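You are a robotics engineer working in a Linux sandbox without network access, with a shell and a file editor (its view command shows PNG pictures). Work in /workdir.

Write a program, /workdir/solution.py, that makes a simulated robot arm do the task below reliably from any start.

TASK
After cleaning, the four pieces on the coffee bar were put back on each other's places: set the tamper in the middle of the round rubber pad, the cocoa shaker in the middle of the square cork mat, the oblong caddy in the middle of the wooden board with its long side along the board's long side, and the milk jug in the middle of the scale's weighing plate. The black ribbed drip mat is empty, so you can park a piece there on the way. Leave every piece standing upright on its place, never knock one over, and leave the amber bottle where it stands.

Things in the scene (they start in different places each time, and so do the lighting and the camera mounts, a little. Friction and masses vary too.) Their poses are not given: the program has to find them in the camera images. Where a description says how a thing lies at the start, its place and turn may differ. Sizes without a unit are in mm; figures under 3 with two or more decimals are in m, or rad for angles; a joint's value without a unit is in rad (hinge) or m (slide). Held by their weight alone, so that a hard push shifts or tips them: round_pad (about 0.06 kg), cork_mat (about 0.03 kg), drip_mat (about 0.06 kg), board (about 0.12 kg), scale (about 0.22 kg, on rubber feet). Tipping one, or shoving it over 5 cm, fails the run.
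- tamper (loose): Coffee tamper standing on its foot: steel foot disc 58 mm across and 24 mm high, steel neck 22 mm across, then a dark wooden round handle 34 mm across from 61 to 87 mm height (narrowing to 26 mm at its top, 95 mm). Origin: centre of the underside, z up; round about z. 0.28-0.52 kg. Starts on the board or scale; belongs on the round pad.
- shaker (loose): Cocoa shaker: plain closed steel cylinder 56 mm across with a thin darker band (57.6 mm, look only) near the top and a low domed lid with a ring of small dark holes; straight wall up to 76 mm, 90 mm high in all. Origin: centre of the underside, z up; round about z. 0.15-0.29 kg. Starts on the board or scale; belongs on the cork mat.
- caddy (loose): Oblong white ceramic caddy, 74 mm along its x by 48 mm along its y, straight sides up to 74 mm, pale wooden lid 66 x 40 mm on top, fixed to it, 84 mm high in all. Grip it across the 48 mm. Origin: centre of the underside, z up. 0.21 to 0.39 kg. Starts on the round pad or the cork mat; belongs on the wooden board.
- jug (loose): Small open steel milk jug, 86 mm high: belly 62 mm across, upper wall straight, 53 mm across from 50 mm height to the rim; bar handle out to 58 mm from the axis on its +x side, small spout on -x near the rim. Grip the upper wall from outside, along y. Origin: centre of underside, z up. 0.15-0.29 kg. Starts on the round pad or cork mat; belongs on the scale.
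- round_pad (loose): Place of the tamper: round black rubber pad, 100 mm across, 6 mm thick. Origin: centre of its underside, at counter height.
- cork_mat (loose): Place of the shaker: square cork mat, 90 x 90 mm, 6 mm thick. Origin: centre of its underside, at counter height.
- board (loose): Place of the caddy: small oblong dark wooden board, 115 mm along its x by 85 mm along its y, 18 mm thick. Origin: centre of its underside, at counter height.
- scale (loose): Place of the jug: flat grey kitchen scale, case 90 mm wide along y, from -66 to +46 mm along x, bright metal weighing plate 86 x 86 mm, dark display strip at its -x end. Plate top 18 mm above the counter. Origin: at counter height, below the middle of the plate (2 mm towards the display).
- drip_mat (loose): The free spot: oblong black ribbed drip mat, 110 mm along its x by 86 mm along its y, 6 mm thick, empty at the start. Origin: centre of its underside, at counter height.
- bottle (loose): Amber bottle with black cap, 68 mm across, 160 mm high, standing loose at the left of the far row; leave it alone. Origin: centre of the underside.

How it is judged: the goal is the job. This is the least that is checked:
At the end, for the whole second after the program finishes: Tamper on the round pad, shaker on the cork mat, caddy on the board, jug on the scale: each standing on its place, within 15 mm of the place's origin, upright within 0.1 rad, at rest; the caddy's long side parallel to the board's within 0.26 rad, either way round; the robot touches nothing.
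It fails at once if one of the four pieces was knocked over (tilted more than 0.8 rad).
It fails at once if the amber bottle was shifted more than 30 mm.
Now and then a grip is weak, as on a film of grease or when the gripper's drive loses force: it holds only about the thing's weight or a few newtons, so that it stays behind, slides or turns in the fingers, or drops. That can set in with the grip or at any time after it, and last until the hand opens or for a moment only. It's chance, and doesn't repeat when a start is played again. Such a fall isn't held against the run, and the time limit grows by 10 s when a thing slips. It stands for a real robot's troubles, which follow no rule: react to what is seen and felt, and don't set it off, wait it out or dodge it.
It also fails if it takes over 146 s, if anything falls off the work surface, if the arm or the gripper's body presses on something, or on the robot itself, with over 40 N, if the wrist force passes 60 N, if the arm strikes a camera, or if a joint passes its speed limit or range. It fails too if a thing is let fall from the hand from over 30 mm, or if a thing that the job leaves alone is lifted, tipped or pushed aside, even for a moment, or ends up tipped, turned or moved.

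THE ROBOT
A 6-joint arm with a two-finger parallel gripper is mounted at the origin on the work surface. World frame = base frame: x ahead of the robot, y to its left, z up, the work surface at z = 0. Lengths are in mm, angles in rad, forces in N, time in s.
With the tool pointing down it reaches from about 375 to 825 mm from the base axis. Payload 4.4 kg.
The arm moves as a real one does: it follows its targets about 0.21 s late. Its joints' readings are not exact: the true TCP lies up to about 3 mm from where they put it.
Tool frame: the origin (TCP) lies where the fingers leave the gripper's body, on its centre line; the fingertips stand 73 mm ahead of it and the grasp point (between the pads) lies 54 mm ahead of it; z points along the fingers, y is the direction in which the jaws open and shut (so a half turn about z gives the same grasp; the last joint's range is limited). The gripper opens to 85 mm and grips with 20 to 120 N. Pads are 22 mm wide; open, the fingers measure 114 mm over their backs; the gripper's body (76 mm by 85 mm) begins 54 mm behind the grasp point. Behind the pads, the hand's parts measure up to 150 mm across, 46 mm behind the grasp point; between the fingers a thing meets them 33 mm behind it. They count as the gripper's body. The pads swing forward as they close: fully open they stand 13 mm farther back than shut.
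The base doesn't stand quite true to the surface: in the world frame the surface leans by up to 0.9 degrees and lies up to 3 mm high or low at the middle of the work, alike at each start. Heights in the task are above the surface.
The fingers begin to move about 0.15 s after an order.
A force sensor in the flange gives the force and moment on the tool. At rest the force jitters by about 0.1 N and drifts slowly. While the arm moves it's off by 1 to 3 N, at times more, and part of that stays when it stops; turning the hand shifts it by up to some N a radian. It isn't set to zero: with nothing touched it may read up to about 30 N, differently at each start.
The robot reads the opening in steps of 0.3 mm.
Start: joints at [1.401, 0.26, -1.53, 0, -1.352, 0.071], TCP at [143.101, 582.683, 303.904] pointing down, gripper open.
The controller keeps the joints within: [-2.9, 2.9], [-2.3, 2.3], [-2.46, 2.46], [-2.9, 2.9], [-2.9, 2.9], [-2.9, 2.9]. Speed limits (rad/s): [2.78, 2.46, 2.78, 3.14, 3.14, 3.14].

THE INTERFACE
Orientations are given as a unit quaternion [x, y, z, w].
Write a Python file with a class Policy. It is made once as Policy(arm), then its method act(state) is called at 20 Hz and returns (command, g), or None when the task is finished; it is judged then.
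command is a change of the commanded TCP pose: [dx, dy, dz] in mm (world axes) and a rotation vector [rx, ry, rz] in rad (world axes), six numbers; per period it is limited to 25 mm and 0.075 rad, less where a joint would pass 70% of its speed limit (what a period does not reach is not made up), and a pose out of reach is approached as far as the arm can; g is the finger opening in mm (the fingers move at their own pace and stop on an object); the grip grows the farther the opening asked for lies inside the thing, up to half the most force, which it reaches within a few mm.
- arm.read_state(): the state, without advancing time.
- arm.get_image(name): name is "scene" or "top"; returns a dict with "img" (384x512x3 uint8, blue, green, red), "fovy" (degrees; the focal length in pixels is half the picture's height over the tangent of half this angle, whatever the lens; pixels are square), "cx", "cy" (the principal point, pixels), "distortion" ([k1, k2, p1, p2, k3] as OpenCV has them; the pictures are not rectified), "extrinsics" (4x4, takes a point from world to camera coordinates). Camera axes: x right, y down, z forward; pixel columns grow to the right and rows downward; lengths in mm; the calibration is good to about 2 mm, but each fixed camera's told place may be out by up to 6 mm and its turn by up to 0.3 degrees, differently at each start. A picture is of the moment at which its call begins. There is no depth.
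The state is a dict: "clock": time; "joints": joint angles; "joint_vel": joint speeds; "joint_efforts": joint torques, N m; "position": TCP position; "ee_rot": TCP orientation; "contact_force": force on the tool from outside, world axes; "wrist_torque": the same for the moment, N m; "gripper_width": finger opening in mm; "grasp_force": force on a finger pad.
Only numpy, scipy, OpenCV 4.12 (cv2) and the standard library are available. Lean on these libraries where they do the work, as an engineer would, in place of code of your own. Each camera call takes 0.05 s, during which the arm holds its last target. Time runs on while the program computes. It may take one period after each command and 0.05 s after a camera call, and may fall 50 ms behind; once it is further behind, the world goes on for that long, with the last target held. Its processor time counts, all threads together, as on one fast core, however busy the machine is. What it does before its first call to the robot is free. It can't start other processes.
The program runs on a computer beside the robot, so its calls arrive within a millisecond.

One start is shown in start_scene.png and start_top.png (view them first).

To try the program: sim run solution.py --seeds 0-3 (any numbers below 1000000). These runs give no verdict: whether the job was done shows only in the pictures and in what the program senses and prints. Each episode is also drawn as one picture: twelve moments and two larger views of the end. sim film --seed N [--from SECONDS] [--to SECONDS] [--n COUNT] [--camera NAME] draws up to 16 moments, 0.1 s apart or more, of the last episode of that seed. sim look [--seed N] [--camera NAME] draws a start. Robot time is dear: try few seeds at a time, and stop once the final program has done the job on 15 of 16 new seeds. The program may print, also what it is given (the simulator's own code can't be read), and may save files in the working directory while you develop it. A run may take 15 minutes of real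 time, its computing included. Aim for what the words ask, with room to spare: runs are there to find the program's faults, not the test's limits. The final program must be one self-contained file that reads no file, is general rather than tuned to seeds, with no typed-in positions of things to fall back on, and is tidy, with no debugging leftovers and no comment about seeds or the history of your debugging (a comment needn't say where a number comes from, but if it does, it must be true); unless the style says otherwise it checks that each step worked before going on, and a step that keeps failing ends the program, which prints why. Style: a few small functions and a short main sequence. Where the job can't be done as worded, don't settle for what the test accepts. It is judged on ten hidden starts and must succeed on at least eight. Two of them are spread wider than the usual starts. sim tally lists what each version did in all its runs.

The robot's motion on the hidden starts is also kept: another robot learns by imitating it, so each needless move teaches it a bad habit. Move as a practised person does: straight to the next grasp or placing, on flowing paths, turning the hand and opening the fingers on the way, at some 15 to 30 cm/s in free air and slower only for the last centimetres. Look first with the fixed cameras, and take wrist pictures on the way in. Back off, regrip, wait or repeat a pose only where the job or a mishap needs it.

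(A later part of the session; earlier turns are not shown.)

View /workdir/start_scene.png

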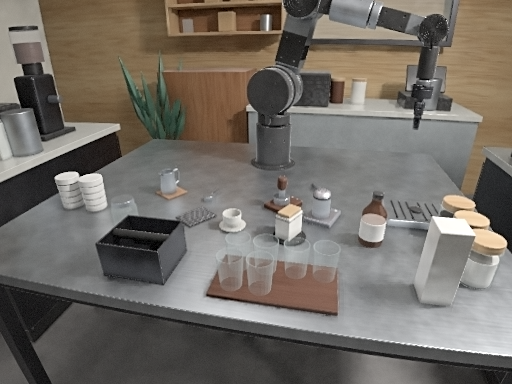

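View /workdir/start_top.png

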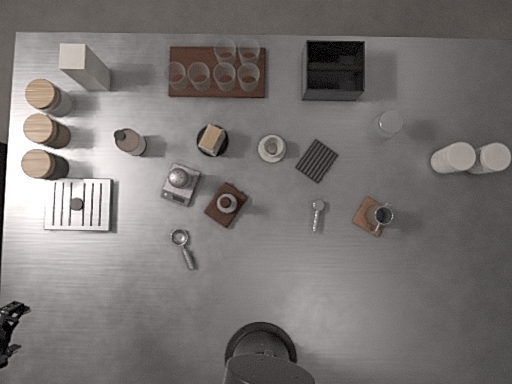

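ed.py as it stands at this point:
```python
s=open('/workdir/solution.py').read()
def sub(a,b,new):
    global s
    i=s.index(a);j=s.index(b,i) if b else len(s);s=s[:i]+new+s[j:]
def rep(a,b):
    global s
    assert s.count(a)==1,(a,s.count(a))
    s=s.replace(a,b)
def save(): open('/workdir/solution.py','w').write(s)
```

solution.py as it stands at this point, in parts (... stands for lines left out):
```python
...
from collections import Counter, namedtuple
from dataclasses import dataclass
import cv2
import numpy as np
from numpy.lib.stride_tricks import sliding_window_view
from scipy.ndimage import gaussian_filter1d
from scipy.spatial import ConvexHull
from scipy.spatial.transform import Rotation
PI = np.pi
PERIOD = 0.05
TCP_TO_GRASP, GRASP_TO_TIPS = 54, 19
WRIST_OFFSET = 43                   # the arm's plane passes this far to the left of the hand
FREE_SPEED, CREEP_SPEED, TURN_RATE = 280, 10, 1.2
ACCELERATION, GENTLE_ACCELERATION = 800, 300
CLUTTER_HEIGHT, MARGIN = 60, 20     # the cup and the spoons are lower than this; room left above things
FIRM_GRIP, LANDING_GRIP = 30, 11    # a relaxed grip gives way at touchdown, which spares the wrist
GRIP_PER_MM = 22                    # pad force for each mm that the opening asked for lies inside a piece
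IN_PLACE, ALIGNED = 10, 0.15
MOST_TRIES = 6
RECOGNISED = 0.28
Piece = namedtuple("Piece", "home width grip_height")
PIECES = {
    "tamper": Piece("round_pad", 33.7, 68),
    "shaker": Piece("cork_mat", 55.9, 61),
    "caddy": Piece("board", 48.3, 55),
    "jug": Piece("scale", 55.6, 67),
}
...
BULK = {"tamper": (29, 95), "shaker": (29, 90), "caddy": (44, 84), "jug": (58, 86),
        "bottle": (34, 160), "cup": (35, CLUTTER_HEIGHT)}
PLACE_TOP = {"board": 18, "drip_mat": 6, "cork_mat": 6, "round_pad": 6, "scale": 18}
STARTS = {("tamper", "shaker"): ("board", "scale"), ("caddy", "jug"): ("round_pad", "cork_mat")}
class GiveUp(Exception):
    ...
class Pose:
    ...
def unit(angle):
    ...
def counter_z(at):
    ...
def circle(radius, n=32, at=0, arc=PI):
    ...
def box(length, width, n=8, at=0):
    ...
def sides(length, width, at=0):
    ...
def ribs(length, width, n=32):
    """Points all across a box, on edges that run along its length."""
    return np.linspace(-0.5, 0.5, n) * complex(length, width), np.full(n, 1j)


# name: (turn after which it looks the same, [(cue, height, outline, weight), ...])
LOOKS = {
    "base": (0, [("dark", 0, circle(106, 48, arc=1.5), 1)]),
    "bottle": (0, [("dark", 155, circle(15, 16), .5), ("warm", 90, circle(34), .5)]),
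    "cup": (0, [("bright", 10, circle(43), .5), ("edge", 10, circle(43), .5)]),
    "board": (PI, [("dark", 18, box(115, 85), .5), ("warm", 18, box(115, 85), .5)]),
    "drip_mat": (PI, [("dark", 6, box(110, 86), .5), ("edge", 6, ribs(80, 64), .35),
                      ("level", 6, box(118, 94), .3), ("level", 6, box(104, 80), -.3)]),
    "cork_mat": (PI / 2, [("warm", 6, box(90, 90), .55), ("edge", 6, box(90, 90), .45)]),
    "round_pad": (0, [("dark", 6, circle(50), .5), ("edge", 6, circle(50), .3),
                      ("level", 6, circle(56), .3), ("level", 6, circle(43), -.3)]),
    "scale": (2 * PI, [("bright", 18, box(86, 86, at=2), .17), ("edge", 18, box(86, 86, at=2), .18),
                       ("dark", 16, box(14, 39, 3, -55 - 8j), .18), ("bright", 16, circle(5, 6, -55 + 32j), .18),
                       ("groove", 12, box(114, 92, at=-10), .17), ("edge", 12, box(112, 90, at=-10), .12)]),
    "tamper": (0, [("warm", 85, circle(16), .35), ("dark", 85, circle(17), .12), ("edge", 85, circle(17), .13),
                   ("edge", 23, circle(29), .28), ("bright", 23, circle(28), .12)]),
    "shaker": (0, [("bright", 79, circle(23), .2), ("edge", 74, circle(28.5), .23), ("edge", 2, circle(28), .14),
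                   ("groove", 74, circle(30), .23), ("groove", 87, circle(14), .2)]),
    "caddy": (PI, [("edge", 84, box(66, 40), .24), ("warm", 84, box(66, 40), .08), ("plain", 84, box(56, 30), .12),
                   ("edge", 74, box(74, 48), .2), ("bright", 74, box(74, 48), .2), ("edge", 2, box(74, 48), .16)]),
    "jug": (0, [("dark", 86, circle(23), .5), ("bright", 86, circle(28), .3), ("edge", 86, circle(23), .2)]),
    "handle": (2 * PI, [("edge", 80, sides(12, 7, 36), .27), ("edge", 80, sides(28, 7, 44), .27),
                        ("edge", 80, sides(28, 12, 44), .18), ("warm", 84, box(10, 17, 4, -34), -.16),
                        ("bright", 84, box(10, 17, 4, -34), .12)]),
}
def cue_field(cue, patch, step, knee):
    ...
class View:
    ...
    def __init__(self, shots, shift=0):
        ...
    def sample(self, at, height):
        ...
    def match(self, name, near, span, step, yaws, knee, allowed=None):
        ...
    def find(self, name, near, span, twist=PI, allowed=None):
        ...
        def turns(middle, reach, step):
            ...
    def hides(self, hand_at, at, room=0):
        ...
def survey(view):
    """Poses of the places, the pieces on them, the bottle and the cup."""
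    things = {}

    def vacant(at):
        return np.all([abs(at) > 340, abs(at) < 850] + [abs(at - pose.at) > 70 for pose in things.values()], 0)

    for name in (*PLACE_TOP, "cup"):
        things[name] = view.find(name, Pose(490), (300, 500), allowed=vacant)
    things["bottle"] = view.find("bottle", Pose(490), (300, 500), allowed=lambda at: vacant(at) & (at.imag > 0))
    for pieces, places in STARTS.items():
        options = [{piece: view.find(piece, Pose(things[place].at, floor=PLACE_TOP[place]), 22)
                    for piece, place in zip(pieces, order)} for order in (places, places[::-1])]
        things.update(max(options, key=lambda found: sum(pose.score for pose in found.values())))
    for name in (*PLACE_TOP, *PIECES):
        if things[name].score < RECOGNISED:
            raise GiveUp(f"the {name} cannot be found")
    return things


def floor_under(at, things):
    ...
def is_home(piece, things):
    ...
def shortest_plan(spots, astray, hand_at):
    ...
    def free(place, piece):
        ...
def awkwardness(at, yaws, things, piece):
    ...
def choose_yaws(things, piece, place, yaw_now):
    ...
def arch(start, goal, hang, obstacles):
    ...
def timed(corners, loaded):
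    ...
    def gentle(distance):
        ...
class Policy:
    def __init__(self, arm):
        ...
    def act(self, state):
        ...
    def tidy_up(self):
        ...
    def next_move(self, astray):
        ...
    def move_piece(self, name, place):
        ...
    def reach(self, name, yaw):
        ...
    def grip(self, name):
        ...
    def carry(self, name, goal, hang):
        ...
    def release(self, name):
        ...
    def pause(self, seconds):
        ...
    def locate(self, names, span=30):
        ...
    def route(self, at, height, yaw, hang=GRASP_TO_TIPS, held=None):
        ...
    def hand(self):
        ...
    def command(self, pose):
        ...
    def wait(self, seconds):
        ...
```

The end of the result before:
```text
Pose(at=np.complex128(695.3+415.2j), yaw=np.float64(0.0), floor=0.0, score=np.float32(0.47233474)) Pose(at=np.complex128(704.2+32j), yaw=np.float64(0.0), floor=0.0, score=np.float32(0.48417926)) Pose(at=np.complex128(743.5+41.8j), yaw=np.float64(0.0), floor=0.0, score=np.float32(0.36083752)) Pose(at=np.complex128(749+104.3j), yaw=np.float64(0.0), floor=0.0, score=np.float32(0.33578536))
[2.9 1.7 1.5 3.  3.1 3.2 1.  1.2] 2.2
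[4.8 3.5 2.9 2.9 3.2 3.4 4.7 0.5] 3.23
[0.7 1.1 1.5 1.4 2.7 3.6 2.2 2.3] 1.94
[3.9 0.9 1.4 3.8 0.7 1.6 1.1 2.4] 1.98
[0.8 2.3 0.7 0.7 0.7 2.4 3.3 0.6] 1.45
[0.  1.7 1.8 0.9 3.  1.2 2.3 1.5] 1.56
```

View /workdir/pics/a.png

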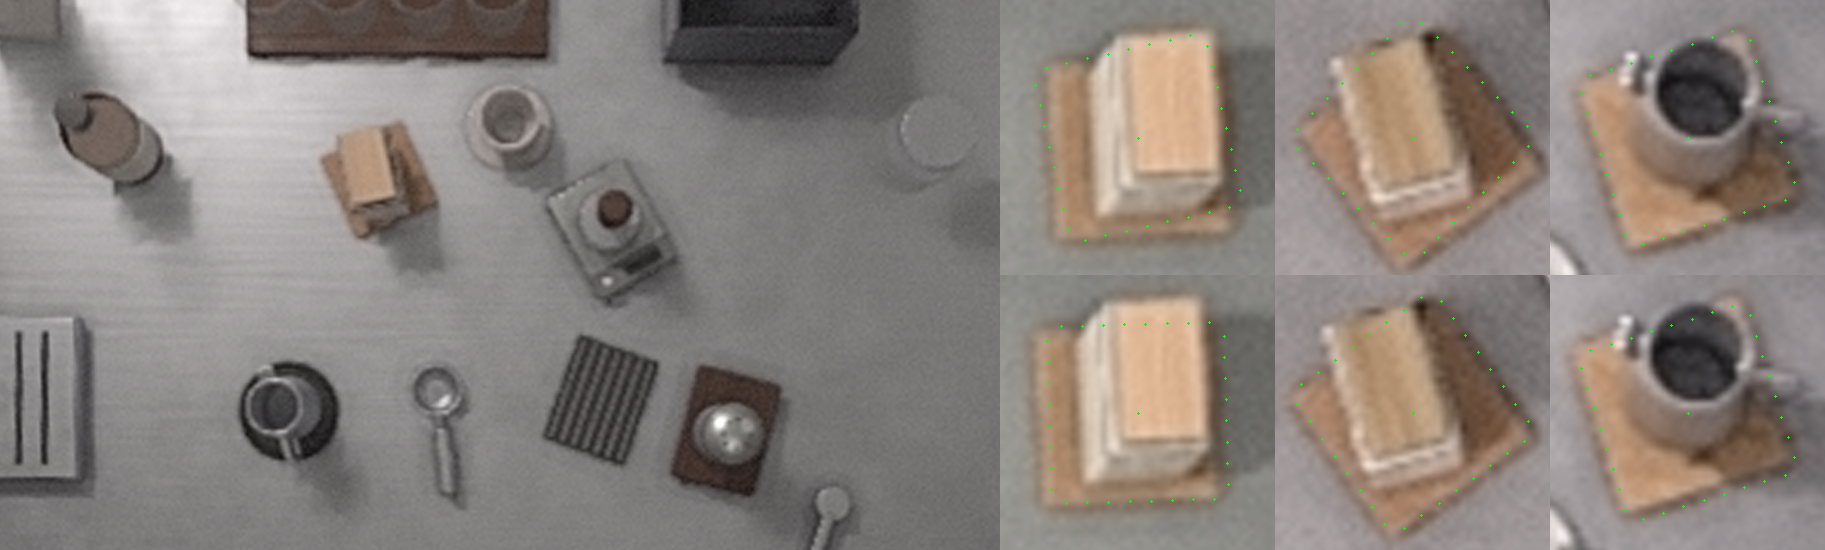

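```bash
cd /workdir; export OMP_NUM_THREADS=1; python3 - <<'E'
from ed import *
sub('    "cork_mat": (PI','    "round_pad": (0','''    "cork_mat": (PI / 2, [("warm", 5, box(90, 90, 12), .65), ("edge", 4, box(90, 90, 12), .18),
                          ("groove", 3, box(91, 91, 12), .17)]),
''')
sub('    "bottle": (0','    "board": (PI','''    "bottle": (0, [("dark", 155, circle(15, 16), .3), ("edge", 155, circle(15, 16), .15),
                   ("warm", 90, circle(34), .4), ("plain", 90, circle(18), .15)]),
    "cup": (0, [("bright", 10, circle(43), .3), ("edge", 10, circle(43), .35), ("dark", 50, circle(23), .35)]),
''')
rep("(at.imag > 0)","(at.imag > 100)")
save()
E
python3 t3.py 0 | cut -c1-175
```

```text
Traceback (most recent call last):
  File "/workdir/t3.py", line 16, in <module>
    o=v.find(n,Pose(490),(300,500),lambda g:np.all([abs(g-p.at)>30,abs(g)>360,abs(g)<850]+[abs(g-T[k].at)>70 for k in prev],0)).score
      ~~~~~~^^^^^^^^^^^^^^^^^^^^^^^^^^^^^^^^^^^^^^^^^^^^^^^^^^^^^^^^^^^^^^^^^^^^^^^^^^^^^^^^^^^^^^^^^^^^^^^^^^^^^^^^^^^^^^^^^^^
  File "/workdir/solution.py", line 183, in find
    pose, reach = near, min(twist, LOOKS[name][0] / 2)
                        ~~~^^^^^^^^^^^^^^^^^^^^^^^^^^^
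TypeError: '<' not supported between instances of 'float' and 'function'
```

```bash
cd /workdir; export OMP_NUM_THREADS=1; sed -i 's/(300,500),lambda/(300,500),allowed=lambda/; s/25,lambda/25,allowed=lambda/' t3.py; python3 t3.py 0 | head -48| cut -c15-205
```

```text
boa .85/.56 dri .83/.51 cor .66/.33 rou .94/.51 sca .79/.41 cup .91/.30 bot .67/.34 tam .90/.45 sha .49/.45 cad .62/.41 jug .75/.39  3.4s [16, 3, 7, 3]
boa .90/.60 dri .95/.63 cor .67/.31 rou .96/.59 sca .62/.42 cup .92/.33 bot .63/.43 tam .61/.42 sha .64/.50 cad .54/.40 jug .69/.33  2.3s [8, 4, 2, 2]
boa .91/.63 dri .99/.62 cor .60/.30 rou 1.09/.61 sca .63/.35 cup .93/.35 bot .61/.45 tam .78/.42 sha .52/.39 cad .51/.35 jug .88/.29  3.2s [8, 0, 3, 7]
boa .90/.57 dri .83/.56 cor .69/.28 rou .94/.60 sca .65/.44 cup .95/.24 bot .58/.45 tam .65/.45 sha .62/.44 cad .48/.40 jug .82/.30  2.8s [8, 11, 6, 5]
boa .93/.59 dri .87/.63 cor .63/.45 rou 1.01/.53 sca .72/.40 cup .95/.34 bot .66/.39 tam .64/.38 sha .49/.32 cad .75/.52 jug .78/.27  2.5s [11, 4, 5, 6]
boa .73/.52 dri .72/.58 cor .66/.32 rou .85/.58 sca .70/.39 cup .94/.34 bot .63/.48 tam .61/.35 sha .54/.44 cad .66/.48 jug .81/.28  2.7s [1, 3, 5, 5]
boa .83/.51 dri .74/.59 cor .64/.43 rou .87/.47 sca .56/.39 cup .89/.37 bot .69/.48 tam .70/.45 sha .50/.35 cad .59/.46 jug .87/.24  3.2s [5, 6, 5, 2]
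boa .88/.54 dri .83/.66 cor .55/.37 rou .93/.58 sca .86/.36 cup .94/.29 bot .67/.48 tam .70/.50 sha .52/.41 cad .61/.46 jug .89/.22  2.6s [5, 4, 2, 3]
boa .75/.57 dri .75/.62 cor .69/.32 rou 1.01/.55 sca .74/.37 cup .95/.30 bot .72/.55 tam .68/.46 sha .49/.41 cad .44/.35 jug .79/.30  3.3s [2, 9, 3, 8]
boa .89/.68 dri .92/.61 cor .64/.51 rou .94/.53 sca .81/.37 cup .94/.32 bot .69/.34 tam .68/.43 sha .54/.35 cad .57/.45 jug .90/.25  2.5s [7, 11, 2, 5]
boa .81/.59 dri .86/.60 cor .60/.37 rou .81/.56 sca .74/.41 cup .94/.28 bot .66/.38 tam .65/.43 sha .51/.34 cad .56/.50 jug .78/.28  2.3s [7, 5, 2, 6]
boa .87/.55 dri .90/.54 cor .63/.33 rou .94/.53 sca .65/.47 cup .89/.27 bot .66/.32 tam .92/.46 sha .46/.37 cad .60/.45 jug .87/.31  2.3s [7, 2, 2, 8]
boa .89/.49 dri .86/.65 cor .60/.40 rou .90/.56 sca .53/.38 cup .91/.30 bot .72/.39 tam .64/.41 sha .49/.34 cad .71/.50 jug .88/.26  3.0s [2, 14, 8, 6]
boa .89/.51 dri .85/.58 cor .65/.42 rou .79/.50 sca .72/.42 cup .89/.29 bot .57/.33 tam .66/.44 sha .63/.47 cad .56/.40 jug .89/.25  3.0s [6, 6, 5, 6]
boa .86/.51 dri .94/.65 cor .56/.46 rou .69/.53 sca .61/.35 cup .91/.32 bot .69/.29 tam .78/.43 sha .54/.41 cad .61/.47 jug .86/.30  2.7s [5, 7, 6, 8]
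boa .83/.60 dri .91/.47 cor .67/.31 rou .96/.45 sca .63/.49 cup .79/.27 bot .59/.31 tam .75/.34 sha .43/.32 cad .50/.41 jug .90/.37  2.8s [2, 6, 2, 4]
boa .88/.57 dri .90/.68 cor .71/.33 rou .98/.54 sca .78/.43 cup .91/.32 bot .68/.46 tam .70/.36 sha .59/.49 cad .39/.36 jug .84/.32  3.0s [1, 5, 7, 2]
boa .88/.65 dri .97/.63 cor .66/.38 rou .93/.57 sca .71/.35 cup .96/.32 bot .60/.47 tam .68/.40 sha .53/.37 cad .52/.38 jug .75/.24  3.1s [4, 7, 6, 3]
boa .80/.53 dri .76/.64 cor .59/.31 rou .89/.54 sca .74/.32 cup .92/.31 bot .64/.46 tam .69/.39 sha .47/.35 cad .58/.44 jug .76/.49  2.7s [6, 19, 5, 3]
boa .88/.47 dri .71/.59 cor .58/.45 rou .74/.58 sca .82/.34 cup .92/.30 bot .64/.48 tam .68/.43 sha .51/.38 cad .68/.45 jug .88/.40  3.1s [7, 8, 5, 5]
boa .91/.60 dri 1.01/.63 cor .62/.35 rou 1.05/.57 sca .69/.35 cup .90/.25 bot .74/.41 tam .60/.44 sha .59/.38 cad .57/.41 jug .92/.27  2.2s [7, 3, 2, 3]
boa .91/.57 dri .92/.50 cor .59/.37 rou .92/.54 sca .68/.44 cup .90/.30 bot .67/.36 tam .72/.44 sha .54/.37 cad .63/.46 jug .88/.21  3.2s [5, 2, 6, 9]
boa .89/.64 dri .93/.61 cor .61/.39 rou 1.12/.54 sca .71/.42 cup .90/.32 bot .59/.45 tam .68/.35 sha .62/.47 cad .53/.35 jug .91/.28  2.4s [2, 4, 3, 2]
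boa .95/.63 dri .96/.62 cor .66/.31 rou 1.04/.53 sca .69/.42 cup .86/.28 bot .72/.47 tam .71/.42 sha .66/.44 cad .46/.36 jug .62/.30  3.2s [5, 16, 9, 10]
boa .87/.45 dri .83/.60 cor .68/.27 rou 1.05/.45 sca .72/.39 cup .88/.30 bot .60/.37 tam .60/.55 sha .52/.42 cad .56/.38 jug .93/.22  2.3s [5, 5, 1, 3]
 boa .87/.59 dri .92/.63 cor .67/.39 rou .86/.52 sca .80/.41 cup .85/.30 bot .62/.32 tam .70/.42 sha .63/.51 cad .63/.52 jug .90/.28  3.3s [7, 9, 3, 5]
 boa .91/.55 dri .93/.59 cor .71/.30 rou .92/.46 sca .70/.40 cup .89/.32 bot .63/.39 tam .70/.35 sha .52/.37 cad .35/.29 jug .91/.34  2.5s [4, 2, 3, 6]
boa .77/.64 dri .94/.65 cor .69/.38 rou .82/.58 sca .69/.41 cup .93/.29 bot .65/.49 tam .73/.39 sha .48/.36 cad .59/.44 jug .83/.28  3.1s [6, 5, 7, 2]
boa .82/.52 dri .85/.56 cor .67/.38 rou .96/.59 sca .69/.38 cup .96/.35 bot .66/.51 tam .68/.45 sha .55/.34 cad .67/.45 jug .88/.30  3.1s [3, 7, 5, 2]
boa .93/.58 dri .94/.63 cor .69/.36 rou .97/.40 sca .60/.43 cup .90/.30 bot .67/.34 tam .79/.44 sha .65/.43 cad .50/.47 jug .84/.40  2.5s [6, 13, 9, 3]
boa .90/.53 dri .85/.65 cor .60/.41 rou .65/.54 sca .67/.34 cup .90/.31 bot .67/.43 tam .62/.47 sha .50/.40 cad .61/.44 jug .86/.20  3.3s [3, 8, 4, 6]
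boa .80/.53 dri .81/.68 cor .64/.27 rou 1.01/.61 sca .72/.37 cup .95/.30 bot .67/.42 tam .75/.38 sha .47/.35 cad .54/.37 jug .90/.41  2.4s [3, 8, 7, 4]
boa .87/.57 dri .89/.46 cor .58/.34 rou .74/.52 sca .78/.44 cup .93/.31 bot .48/.32 tam .61/.31 sha .65/.45 cad .56/.42 jug .84/.35  3.0s [6, 5, 8, 4]
boa .91/.51 dri .82/.64 cor .69/.32 rou .90/.61 sca .76/.44 cup .94/.30 bot .69/.44 tam .71/.39 sha .60/.51 cad .56/.47 jug .84/.32  2.1s [5, 3, 7, 1]
boa .86/.63 dri .95/.61 cor .63/.36 rou .96/.48 sca .75/.42 cup .90/.32 bot .68/.37 tam .74/.41 sha .45/.40 cad .56/.43 jug .90/.29  3.3s [6, 7, 5, 8]
boa .95/.57 dri .97/.55 cor .66/.33 rou 1.16/.60 sca .83/.42 cup .88/.29 bot .75/.37 tam .70/.34 sha .67/.43 cad .51/.41 jug .92/.28  2.3s [6, 8, 7, 4]
boa .93/.57 dri .95/.64 cor .65/.47 rou .75/.57 sca .87/.37 cup .92/.32 bot .69/.52 tam .61/.38 sha .61/.38 cad .67/.49 jug .84/.38  3.3s [2, 1, 8, 7]
boa .76/.44 dri .84/.59 cor .64/.29 rou .98/.45 sca .82/.39 cup .94/.36 bot .57/.48 tam .62/.40 sha .53/.33 cad .51/.38 jug .93/.37  2.2s [2, 4, 4, 3]
boa .90/.58 dri .89/.58 cor .66/.30 rou 1.02/.55 sca .73/.37 cup .93/.25 bot .49/.42 tam .63/.44 sha .52/.37 cad .49/.36 jug .78/.23  3.0s [3, 2, 5, 7]
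boa .88/.52 dri .80/.64 cor .66/.34 rou .95/.54 sca .77/.34 cup .92/.34 bot .64/.35 tam .90/.42 sha .50/.43 cad .59/.46 jug .77/.37  2.3s [5, 5, 2, 6]
boa .97/.61 dri .94/.63 cor .62/.27 rou .95/.48 sca .65/.44 cup .89/.35 bot .61/.33 tam .70/.43 sha .67/.52 cad .64/.45 jug .88/.32  3.2s [2, 5, 9, 5]
boa .80/.53 dri .87/.64 cor .58/.38 rou .72/.54 sca .65/.43 cup .87/.33 bot .62/.35 tam .90/.43 sha .47/.32 cad .57/.36 jug .80/.22  2.8s [1, 5, 2, 7]
boa .84/.61 dri .95/.49 cor .62/.34 rou 1.14/.47 sca .75/.36 cup .89/.32 bot .70/.49 tam .70/.39 sha .58/.40 cad .50/.37 jug .91/.24  3.0s [5, 5, 6, 4]
boa .86/.57 dri .92/.49 cor .65/.31 rou .99/.40 sca .72/.49 cup .60/.24 bot .45/.32 tam .81/.41 sha .61/.47 cad .34/.31 jug .94/.40  2.5s [5, 4, 4, 6]
boa .79/.53 dri .77/.64 cor .69/.34 rou .98/.56 sca .78/.38 cup .92/.31 bot .72/.32 tam .69/.37 sha .52/.38 cad .57/.36 jug .92/.27  3.0s [3, 8, 6, 5]
boa .90/.56 dri .93/.60 cor .61/.37 rou 1.01/.59 sca .72/.43 cup .93/.32 bot .74/.51 tam .66/.45 sha .67/.48 cad .59/.47 jug .81/.26  2.3s [9, 6, 3, 3]
boa .79/.60 dri .82/.60 cor .70/.39 rou .89/.47 sca .81/.38 cup .96/.31 bot .67/.45 tam .64/.46 sha .59/.43 cad .58/.40 jug .76/.31  3.1s [4, 10, 6, 8]
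boa .93/.56 dri .80/.64 cor .78/.33 rou 1.13/.50 sca .63/.37 cup .84/.23 bot .67/.40 tam .74/.45 sha .59/.44 cad .66/.43 jug .90/.24  3.0s [2, 5, 5, 6]
Exception ignored on flushing sys.stdout:
BrokenPipeError: [Errno 32] Broken pipe
```

```bash
cd /workdir; sed -i 's/floor=PLACE_TOP\[place\]), 22)/floor=PLACE_TOP[place]), 26)/' solution.py; cat solution.py
```

```text
"""Put the four coffee bar pieces back on their own places.

Things are found by matching their outlines in the top camera, whose mounting error is first
taken out by finding the robot's own base. Points on the counter are complex numbers x + iy in
mm, and heights are above the counter. The motions are generators that yield one command a period.
"""
from collections import Counter, namedtuple
from dataclasses import dataclass

import cv2
import numpy as np
from numpy.lib.stride_tricks import sliding_window_view
from scipy.ndimage import gaussian_filter1d
from scipy.spatial import ConvexHull
from scipy.spatial.transform import Rotation

PI = np.pi
PERIOD = 0.05
TCP_TO_GRASP, GRASP_TO_TIPS = 54, 19
WRIST_OFFSET = 43                   # the arm's plane passes this far to the left of the hand
FREE_SPEED, CREEP_SPEED, TURN_RATE = 280, 10, 1.2
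ACCELERATION, GENTLE_ACCELERATION = 800, 300
CLUTTER_HEIGHT, MARGIN = 60, 20     # the cup and the spoons are lower than this; room left above things
FIRM_GRIP, LANDING_GRIP = 30, 11    # a relaxed grip gives way at touchdown, which spares the wrist
GRIP_PER_MM = 22                    # pad force for each mm that the opening asked for lies inside a piece
IN_PLACE, ALIGNED = 10, 0.15
MOST_TRIES = 6
RECOGNISED = 0.28

Piece = namedtuple("Piece", "home width grip_height")
PIECES = {
    "tamper": Piece("round_pad", 33.7, 68),
    "shaker": Piece("cork_mat", 55.9, 61),
    "caddy": Piece("board", 48.3, 55),
    "jug": Piece("scale", 55.6, 67),
}
# Radius and height of what must be passed over.
BULK = {"tamper": (29, 95), "shaker": (29, 90), "caddy": (44, 84), "jug": (58, 86),
        "bottle": (34, 160), "cup": (35, CLUTTER_HEIGHT)}
PLACE_TOP = {"board": 18, "drip_mat": 6, "cork_mat": 6, "round_pad": 6, "scale": 18}
STARTS = {("tamper", "shaker"): ("board", "scale"), ("caddy", "jug"): ("round_pad", "cork_mat")}


class GiveUp(Exception):
    """The job cannot go on."""


@dataclass
class Pose:
    at: complex
    yaw: float = 0.0
    floor: float = 0.0
    score: float = 0.0


def unit(angle):
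    return np.exp(1j * angle)


def counter_z(at):
    """World z of the counter, which leans a little against the base (measured by touch)."""
    return 2.9 - 0.0057 * at.real + 0.0101 * at.imag


# ---------------------------------------------------------------- seeing

def circle(radius, n=32, at=0, arc=PI):
    normals = unit(np.linspace(-arc, arc, n, endpoint=False))
    return at + radius * normals, normals


def box(length, width, n=8, at=0):
    normals = np.repeat([1, 1j, -1, -1j], n)
    points = normals * (0.5 + 1j * np.tile(np.linspace(-0.42, 0.42, n), 4))
    return at + points.real * length + 1j * points.imag * width, normals


def sides(length, width, at=0):
    """The two long sides of a box."""
    points, normals = box(length, width, at=at)
    return points[normals.real == 0], normals[normals.real == 0]


def ribs(length, width, n=32):
    """Points all across a box, on edges that run along its length."""
    return np.linspace(-0.5, 0.5, n) * complex(length, width), np.full(n, 1j)


# name: (turn after which it looks the same, [(cue, height, outline, weight), ...])
LOOKS = {
    "base": (0, [("dark", 0, circle(106, 48, arc=1.5), 1)]),
    "bottle": (0, [("dark", 155, circle(15, 16), .3), ("edge", 155, circle(15, 16), .15),
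                   ("warm", 90, circle(34), .4), ("plain", 90, circle(18), .15)]),
    "cup": (0, [("bright", 10, circle(43), .3), ("edge", 10, circle(43), .35), ("dark", 50, circle(23), .35)]),
    "board": (PI, [("dark", 18, box(115, 85), .5), ("warm", 18, box(115, 85), .5)]),
    "drip_mat": (PI, [("dark", 6, box(110, 86), .5), ("edge", 6, ribs(80, 64), .35),
                      ("level", 6, box(118, 94), .3), ("level", 6, box(104, 80), -.3)]),
    "cork_mat": (PI / 2, [("warm", 5, box(90, 90, 12), .65), ("edge", 4, box(90, 90, 12), .18),
                          ("groove", 3, box(91, 91, 12), .17)]),
    "round_pad": (0, [("dark", 6, circle(50), .5), ("edge", 6, circle(50), .3),
                      ("level", 6, circle(56), .3), ("level", 6, circle(43), -.3)]),
    "scale": (2 * PI, [("bright", 18, box(86, 86, at=2), .17), ("edge", 18, box(86, 86, at=2), .18),
                       ("dark", 16, box(14, 39, 3, -55 - 8j), .18), ("bright", 16, circle(5, 6, -55 + 32j), .18),
                       ("groove", 12, box(114, 92, at=-10), .17), ("edge", 12, box(112, 90, at=-10), .12)]),
    "tamper": (0, [("warm", 85, circle(16), .35), ("dark", 85, circle(17), .12), ("edge", 85, circle(17), .13),
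                   ("edge", 23, circle(29), .28), ("bright", 23, circle(28), .12)]),
    "shaker": (0, [("bright", 79, circle(23), .2), ("edge", 74, circle(28.5), .23), ("edge", 2, circle(28), .14),
                   ("groove", 74, circle(30), .23), ("groove", 87, circle(14), .2)]),
    "caddy": (PI, [("edge", 84, box(66, 40), .24), ("warm", 84, box(66, 40), .08), ("plain", 84, box(56, 30), .12),
                   ("edge", 74, box(74, 48), .2), ("bright", 74, box(74, 48), .2), ("edge", 2, box(74, 48), .16)]),
    "jug": (0, [("dark", 86, circle(23), .5), ("bright", 86, circle(28), .3), ("edge", 86, circle(23), .2)]),
    "handle": (2 * PI, [("edge", 80, sides(12, 7, 36), .27), ("edge", 80, sides(28, 7, 44), .27),
                        ("edge", 80, sides(28, 12, 44), .18), ("warm", 84, box(10, 17, 4, -34), -.16),
                        ("bright", 84, box(10, 17, 4, -34), .12)]),
}


def cue_field(cue, patch, step, knee):
    """A cue's strength over a patch, and how many times it turns as the outline turns once.

    Gradients steeper than the knee all count alike, which makes the cues proof against lighting.
    """
    plane = patch[..., {"warm": 1, "groove": 2}.get(cue, 0)]
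    if cue in ("level", "groove"):
        return plane, 0
    slope = (cv2.Scharr(plane, -1, 0, 1) + 1j * cv2.Scharr(plane, -1, 1, 0)) / np.float32(32 * step)
    slope /= np.hypot(abs(slope), np.float32(knee))
    if cue == "plain":
        return 1 - abs(slope), 0
    if cue == "edge":
        return slope * slope, 2
    return (slope if cue == "dark" else -slope), 1


class View:
    """A look through the top camera. `shift` is how far off it sees points on the counter."""

    def __init__(self, shots, shift=0):
        self.camera, self.shift = shots[0], shift
        logs = np.log(np.mean([shot["img"] for shot in shots], 0, dtype=np.float32) + 12)
        light, warmth = logs.mean(2), logs[..., 2] - logs[..., 0]
        dips = [np.minimum(np.roll(light, way, (0, 1)), np.roll(light, -way, (0, 1))) - light
                for way in np.array([(2, 0), (0, 2), (1, 1), (1, -1)])]
        grooves = np.tanh(np.max(dips, 0).clip(0) / 0.06)
        self.maps = cv2.GaussianBlur(np.dstack([light, warmth, grooves]), None, 0.5)

    def sample(self, at, height):
        """Log lightness, warmth and thin dark marks at a 2-D array of points at one height."""
        camera, seen = self.camera, at + self.shift
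        world = np.dstack([seen.real, seen.imag, counter_z(at) + height])
        local = world @ camera["extrinsics"][:3, :3].T + camera["extrinsics"][:3, 3]
        ray = local[..., :2] / local[..., 2:]
        ray *= 1 + camera["distortion"][0] * (ray * ray).sum(-1, keepdims=True)
        focal = len(self.maps) / 2 / np.tan(np.radians(camera["fovy"]) / 2)
        pixels = (ray * focal + (camera["cx"], camera["cy"])).astype(np.float32)
        return cv2.remap(self.maps, pixels, None, cv2.INTER_CUBIC, borderMode=cv2.BORDER_REPLICATE)

    def match(self, name, near, span, step, yaws, knee, allowed=None):
        """The best fitting pose on a grid of positions and turns."""
        nx, ny = np.ceil(np.broadcast_to(span, 2) / step).astype(int)
        total = np.zeros((len(yaws), 2 * nx + 1, 2 * ny + 1), np.float32)
        for cue, height, (points, normals), weight in LOOKS[name][1]:
            rim = int(abs(points).max() / step) + 3
            x, y = np.ogrid[-nx - rim:nx + rim + 1, -ny - rim:ny + rim + 1]
            grid = near.at + step * (x + 1j * y)
            field, order = cue_field(cue, self.sample(grid, near.floor + height), step, knee)
            windows = sliding_window_view(field, total.shape[1:])
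            for k, yaw in enumerate(yaws):
                cells = np.round(points * unit(yaw) / step) + rim * (1 + 1j)
                gains = (weight / len(cells) * np.conj(normals * unit(yaw)) ** order).astype(np.complex64)
                total[k] += np.einsum("p,pxy", gains, windows[cells.real.astype(int), cells.imag.astype(int)]).real
        grid = grid[rim:-rim, rim:-rim]
        if allowed:
            total[:, ~allowed(grid)] = -1
        k, i, j = np.unravel_index(total.argmax(), total.shape)
        return Pose(grid[i, j], yaws[k], near.floor, total[k, i, j])

    def find(self, name, near, span, twist=PI, allowed=None):
        """Find a thing standing at the height of `near`, within `span` and `twist` of it."""
        def turns(middle, reach, step):
            return middle + step * np.arange(-int(reach / step), int(reach / step) + 1)

        pose, reach = near, min(twist, LOOKS[name][0] / 2)
        if np.max(span) > 50:
            pose = self.match(name, pose, span, 3.5, turns(pose.yaw, reach, PI / 18), 0.013, allowed)
            span, reach = 12, min(reach, 0.2)
        rough = self.match(name, pose, span, 1.5, turns(pose.yaw, reach, PI / 18), 0.013, allowed)
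        pose = self.match(name, rough, 4, 0.7, turns(rough.yaw, min(reach, 0.15), 0.024), 0.025)
        pose.score = rough.score
        if name == "jug":
            pose.yaw = self.match("handle", pose, 0, 0.7, turns(near.yaw, twist, PI / 45), 0.015).yaw
        return pose

    def hides(self, hand_at, at, room=0):
        """Whether the arm, with the hand over `hand_at`, may stand between the camera and `at`."""
        lens = np.linalg.inv(self.camera["extrinsics"])[:3, 3]
        sight = at + (complex(*lens[:2]) - at) * np.linspace(0, 0.55, 12)
        wrist = hand_at * (1 + 1j * WRIST_OFFSET / abs(hand_at))
        nearest = wrist * np.clip((sight / wrist).real, 0, 1)
        return abs(sight - nearest).min() < 120 + room


def survey(view):
    """Poses of the places, the pieces on them, the bottle and the cup."""
    things = {}

    def vacant(at):
        return np.all([abs(at) > 340, abs(at) < 850] + [abs(at - pose.at) > 70 for pose in things.values()], 0)

    for name in (*PLACE_TOP, "cup"):
        things[name] = view.find(name, Pose(490), (300, 500), allowed=vacant)
    things["bottle"] = view.find("bottle", Pose(490), (300, 500), allowed=lambda at: vacant(at) & (at.imag > 100))
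    for pieces, places in STARTS.items():
        options = [{piece: view.find(piece, Pose(things[place].at, floor=PLACE_TOP[place]), 26)
                    for piece, place in zip(pieces, order)} for order in (places, places[::-1])]
        things.update(max(options, key=lambda found: sum(pose.score for pose in found.values())))
    for name in (*PLACE_TOP, *PIECES):
        if things[name].score < RECOGNISED:
            raise GiveUp(f"the {name} cannot be found")
    return things


def floor_under(at, things):
    """Height of whatever a piece at this point stands on."""
    return max([top for place, top in PLACE_TOP.items() if abs(at - things[place].at) < 52], default=0)


# ---------------------------------------------------------------- planning

def is_home(piece, things):
    pose, home = things[piece], things[PIECES[piece].home]
    return abs(pose.at - home.at) < IN_PLACE and (piece != "caddy" or abs(np.sin(pose.yaw - home.yaw)) < ALIGNED)


def shortest_plan(spots, astray, hand_at):
    """(travel, [(piece, place), ...]) to bring the stray pieces home, parking one when all are blocked."""
    def free(place, piece):
        return all(abs(spots[place] - spots[other]) > 75 for other in PIECES if other != piece)

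    moves = [(piece, PIECES[piece].home) for piece in astray if free(PIECES[piece].home, piece)] or [
        (piece, "drip_mat") for piece in astray
        if free("drip_mat", piece) and abs(spots[piece] - spots["drip_mat"]) > IN_PLACE]
    plans = []
    for piece, place in moves:
        left = astray if place == "drip_mat" else astray - {piece}
        travel, rest = shortest_plan({**spots, piece: spots[place]}, left, spots[place])
        travel += abs(spots[piece] - hand_at) + abs(spots[place] - spots[piece])
        plans.append((travel, [(piece, place)] + rest))
    return min(plans, default=(np.inf if astray else 0, []))


def awkwardness(at, yaws, things, piece):
    """Cost, in rad of turning, of each hand yaw at a spot: for close neighbours and the wrist's limit."""
    cost = 100.0 * (abs(np.angle(at) + WRIST_OFFSET / abs(at) - yaws) > 2.7)
    for name, pose in things.items():
        if name != piece and abs(pose.at - at) > 50:
            local = (pose.at - at) * unit(-yaws)
            gap = np.hypot(local.real, np.maximum(abs(local.imag) - 55, 0)) - 20
            if piece == "jug":
                gap = np.minimum(gap, np.hypot(np.maximum(abs(local.real) - 58, 0), local.imag))
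            cost += 0.05 * np.maximum(25 + BULK.get(name, (30,))[0] - gap, 0)
    return cost


def choose_yaws(things, piece, place, yaw_now):
    """Hand yaws for the grasp and the placing, with the least turning that keeps clear."""
    any_yaw, half_turns = yaw_now + np.radians(np.arange(-270, 270, 5)), PI * np.arange(-3, 3)
    grasps = things[piece].yaw + half_turns if piece in ("caddy", "jug") else any_yaw
    puts = things[place].yaw + half_turns if (piece, place) == ("caddy", "board") else any_yaw
    cost = (abs(grasps - yaw_now) + awkwardness(things[piece].at, grasps, things, piece))[:, None] \
        + abs(grasps[:, None] - puts) + awkwardness(things[place].at, puts, things, piece)
    i, j = np.unravel_index(cost.argmin(), cost.shape)
    return grasps[i], puts[j]


def arch(start, goal, hang, obstacles):
    """Corners [x, y, height, yaw] of a way up, over the obstacles and down.

    `hang` is how far the lowest moving thing is below the grasp point.
    """
    a, b = complex(*start[:2]), complex(*goal[:2])
    if abs(b - a) < 25 and abs(goal[3] - start[3]) < 0.2:
        top = max(start[2], goal[2] + min(15, 2 * abs(b - a)))
        return np.array([start, [*start[:2], top, start[3]], [*goal[:2], top, goal[3]], goal])
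    share = np.linspace(0, 1, 41)
    line = a + share * (b - a)
    line *= np.maximum(1, min(430, abs(a), abs(b)) / abs(line))
    need = np.full(share.shape, CLUTTER_HEIGHT)
    for at, radius, top in obstacles:
        need = np.where(abs(line - at) < radius + 85, np.maximum(need, top), need)
    need = need + MARGIN + hang + min(20, abs(b - a) / 15) * np.sin(PI * share)
    need[[0, -1]] = np.maximum(need[[0, -1]], (start[2], goal[2]))
    hull = ConvexHull(np.r_[np.c_[share, need], [[0, -1], [1, -1]]]).vertices
    hull = np.sort(hull[hull < len(share)])
    yaws = start[3] + share * (goal[3] - start[3])
    return np.vstack([start, np.c_[line.real, line.imag, np.interp(share, share[hull], need[hull]), yaws], goal])


def timed(corners, loaded):
    """One pose a period along the rounded corners, slowing for bends, the end and a loaded start."""
    def gentle(distance):
        return 2 * GENTLE_ACCELERATION * distance * (1 + distance / 60) + 1

    metric = (1, 1, 1, FREE_SPEED / TURN_RATE)
    marks = np.r_[0, np.linalg.norm(np.diff(corners * metric, axis=0), axis=1).cumsum()]
    s = np.linspace(0, marks[-1] + 1e-6, int(marks[-1]) + 3)
    path = np.column_stack([np.interp(s, marks, column) for column in corners.T])
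    path = gaussian_filter1d(np.pad(path, ((60, 60), (0, 0)), "reflect", reflect_type="odd"), 14, 0)[60:-60]
    bend = np.linalg.norm(np.gradient(np.gradient(path[:, :3], s, axis=0), s, axis=0), axis=1)
    s = np.r_[0, np.linalg.norm(np.diff(path * metric, axis=0), axis=1).cumsum()]
    limit = np.minimum(FREE_SPEED ** 2, 1.5 * ACCELERATION / (bend + 1e-9))
    limit = np.minimum(limit, gentle(np.minimum(s, s[-1] - s) if loaded else s[-1] - s))
    limit[0] = 1
    speed = np.sqrt((limit + 2 * ACCELERATION * abs(s[:, None] - s)).min(1))
    t = np.r_[0, (2 * np.diff(s) / (speed[1:] + speed[:-1])).cumsum()]
    ticks = np.linspace(0, t[-1], int(t[-1] / PERIOD) + 2)[1:]
    return np.column_stack([np.interp(ticks, t, column) for column in path.T])


# ---------------------------------------------------------------- acting

class Policy:
    def __init__(self, arm):
        self.arm = arm
        self.opening = 85.0
        self.unchecked = set()      # things that were handled and have not been seen since
        self.steps = self.tidy_up()

    def act(self, state):
        self.state = state
        try:
            return next(self.steps, None)
        except GiveUp as reason:
            print("Stopped:", reason)
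            return None

    def tidy_up(self):
        """The main sequence: look, move the pieces one by one, and see that they stand right."""
        self.target = self.hand()
        self.view = View([self.arm.get_image("top") for _ in range(3)])
        self.view.shift = self.view.find("base", Pose(0), 25).at
        self.things = survey(self.view)
        tries = Counter()
        while True:
            astray = {name for name in PIECES if not is_home(name, self.things)}
            if astray:
                name, place = self.next_move(astray)
                tries[name] += 1
                if tries[name] > MOST_TRIES:
                    raise GiveUp(f"the {name} is still not on its place after {MOST_TRIES} tries")
                yield from self.move_piece(name, place)
            elif self.unchecked & set(PIECES):
                yield from self.locate(self.unchecked & set(PIECES))
            else:
                return

    def next_move(self, astray):
        spots = {name: pose.at for name, pose in self.things.items()}
        _, plan = shortest_plan(spots, astray, complex(*self.target[:2]))
        if not plan:
            raise GiveUp("the places that are needed are all blocked")
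        return plan[0]

    def move_piece(self, name, place):
        """One try at moving a piece; afterwards `things` holds where it is."""
        grasp_yaw, put_yaw = choose_yaws(self.things, name, place, self.target[3])
        start = self.things[name]
        grip_height = (yield from self.reach(name, grasp_yaw)) and (yield from self.grip(name))
        if not grip_height:
            print(f"No grip on the {name}.")
            yield from self.release(name)
            yield from self.locate({name})
            return
        hang = grip_height - start.floor
        outcome = yield from self.carry(name, Pose(self.things[place].at, put_yaw, PLACE_TOP[place]), hang)
        if outcome == "weak":
            print(f"The grip on the {name} is weak; putting it back.")
            yield from self.wait(0.4)
            outcome = yield from self.carry(name, Pose(start.at, grasp_yaw, start.floor), hang)
        x, y, height, yaw = self.hand()
        at = complex(x, y)
        yield from self.release(name)
        self.things[name] = Pose(at, start.yaw + yaw - grasp_yaw, floor_under(at, self.things))
        self.unchecked |= {name} | {other for other in PLACE_TOP if abs(self.things[other].at - start.at) < 52}
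        if outcome == "lost" and abs(at - start.at) < 10 and height - hang - start.floor < 55:
            print(f"The {name} stayed behind.")
            self.things[name].at = (at + start.at) / 2
        elif outcome == "lost":
            print(f"The {name} slipped out.")
            yield from self.locate({name}, 130)

    def reach(self, name, yaw):
        """Bring the open fingers down around a piece. False if they bump into something."""
        piece, pose = PIECES[name], self.things[name]
        poses = self.route(pose.at, pose.floor + piece.grip_height, yaw)
        calm = self.state["contact_force"][2]
        for k, step in enumerate(poses):
            if k == len(poses) // 3:
                self.opening = min(85, piece.width + 28)
            yield self.command(step)
            if self.state["contact_force"][2] - calm > 15:
                yield self.command(np.r_[step[:2], step[2] + 20, step[3]])
                return False
        yield from self.pause(0.1)
        return True

    def grip(self, name):
        """Close on a piece. Returns the hand's height when it took hold, or None if nothing is felt.

        The pads swing downwards as they close and could wedge a piece on its mat, so the hand rises meanwhile.
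        """
        width, caught = PIECES[name].width, None
        for k in range(14):
            self.opening = width + np.interp(k, (2, 5), (9, -0.9))
            yield self.command(self.target + (0, 0, 1.2 if k else 4, 0))
            if caught:
                self.touch_width = self.opening + self.state["grasp_force"] / GRIP_PER_MM
                return caught
            if self.state["grasp_force"] > 3 and self.state["gripper_width"] < width + 0.7:
                caught = self.hand()[2]
        return None

    def carry(self, name, goal, hang):
        """Take the held piece to `goal` and lower it until it is felt to stand.

        Returns "placed", "lost", or "weak" if the grip fades while the piece is being lifted.
        """
        start, landing = self.target, goal.floor + hang
        poses = self.route(goal.at, landing, goal.yaw, hang, name)
        creep = poses[-1] - np.outer(np.arange(1, 20) * CREEP_SPEED * PERIOD, (0, 0, 1, 0))
        loads, best_grip, eased = [], 0, 0
        for k, step in enumerate(np.vstack([poses, creep])):
            arriving = abs(complex(*step[:2]) - goal.at) < 25
            lifting = abs(complex(*step[:2] - start[:2])) < 25 and not arriving
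            wanted = np.interp(step[2] - landing, (8, 50), (LANDING_GRIP, FIRM_GRIP)) if arriving else FIRM_GRIP
            self.opening = self.touch_width - (wanted - eased) / GRIP_PER_MM
            yield self.command(step)
            grip, gap = self.state["grasp_force"], self.hand()[2] - landing
            best_grip = max(best_grip, grip)
            eased += k >= len(poses) and grip > 9
            loads.append(self.state["contact_force"][2])
            if grip < 0.5 and not (arriving and gap < 10):
                return "lost"
            if lifting and grip < 0.6 * best_grip:
                return "weak"
            if k >= len(poses) and (gap < -4 or (gap < 5 and loads[-1] - np.median(loads) > 4)):
                break
        yield self.command(np.r_[step[:2], self.hand()[2], step[3]])
        return "placed"

    def release(self, name):
        self.opening = min(85, PIECES[name].width + 28)
        yield from self.wait(PERIOD)
        yield from self.pause(0.05)
        for _ in range(30):
            yield from self.wait(PERIOD)
            if self.state["gripper_width"] > PIECES[name].width + 8:
                return
        raise GiveUp("the fingers do not open")

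    def pause(self, seconds):
        """Hold still, using the time to measure again the unchecked things that the arm does not hide."""
        hand_at = complex(*self.target[:2])
        names = [name for name in self.unchecked if not self.view.hides(hand_at, self.things[name].at)]
        if names:
            self.view = View([self.arm.get_image("top")], self.view.shift)
        for name in names:
            pose = self.view.find(name, self.things[name], 12, 0.2)
            if pose.score > RECOGNISED:
                self.unchecked.remove(name)
                if name in PLACE_TOP or abs(pose.at - self.things[name].at) > 6:
                    self.things[name] = pose
        yield from self.wait(PERIOD if names else seconds)

    def locate(self, names, span=30):
        """Lift the hand just out of the camera's way and find pieces near where they should be."""
        here, things = complex(*self.target[:2]), self.things
        spots = np.outer(np.arange(420, 601, 45), unit(np.linspace(-1.3, 1.3, 53))).ravel()
        spot = min(spots, key=lambda at: abs(at - here) + 1000 * sum(
            self.view.hides(at, things[name].at, span / 2 - 15) for name in names))
        yaw = self.target[3] + np.angle(spot / here)
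        for step in self.route(spot, 200, yaw):
            yield self.command(step)
        yield from self.wait(0.2)
        self.view = View([self.arm.get_image("top") for _ in range(2)], self.view.shift)
        for name in names:
            others = [things[other].at for other in BULK if other != name]
            pose = self.view.find(name, things[name], span, span / 150,
                                  lambda at: np.all([abs(at - other) > 45 for other in others], 0))
            pose.floor = floor_under(pose.at, things)
            pose = self.view.find(name, pose, 10, 0.2)
            if pose.score < RECOGNISED:
                raise GiveUp(f"the {name} is not seen standing near where it was left")
            things[name] = pose
            self.unchecked.discard(name)

    def route(self, at, height, yaw, hang=GRASP_TO_TIPS, held=None):
        obstacles = [(self.things[name].at, radius, self.things[name].floor + top)
                     for name, (radius, top) in BULK.items() if name != held]
        corners = arch(self.target, [at.real, at.imag, height, yaw], hang, obstacles)
        return timed(corners, loaded=held is not None)

    def hand(self):
        """Measured [x, y, height, yaw] of the grasp point, the yaw counted on past a full turn."""
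        x, y, z = self.state["position"]
        axis = Rotation.from_quat(self.state["ee_rot"]).as_matrix()[:, 0]
        rough = self.state["joints"][0] - self.state["joints"][5]
        yaw = rough + np.angle(complex(*axis[:2]) * unit(-rough))
        return np.array([x, y, z - TCP_TO_GRASP - counter_z(complex(x, y)), yaw])

    def command(self, pose):
        """The order that takes the commanded grasp point to [x, y, height, yaw]."""
        dx, dy, dz, turn = pose - self.target
        dz += counter_z(complex(*pose[:2])) - counter_z(complex(*self.target[:2]))
        self.target = pose
        return [dx, dy, dz, 0, 0, turn], self.opening

    def wait(self, seconds):
        for _ in range(round(seconds / PERIOD)):
            yield self.command(self.target)
```

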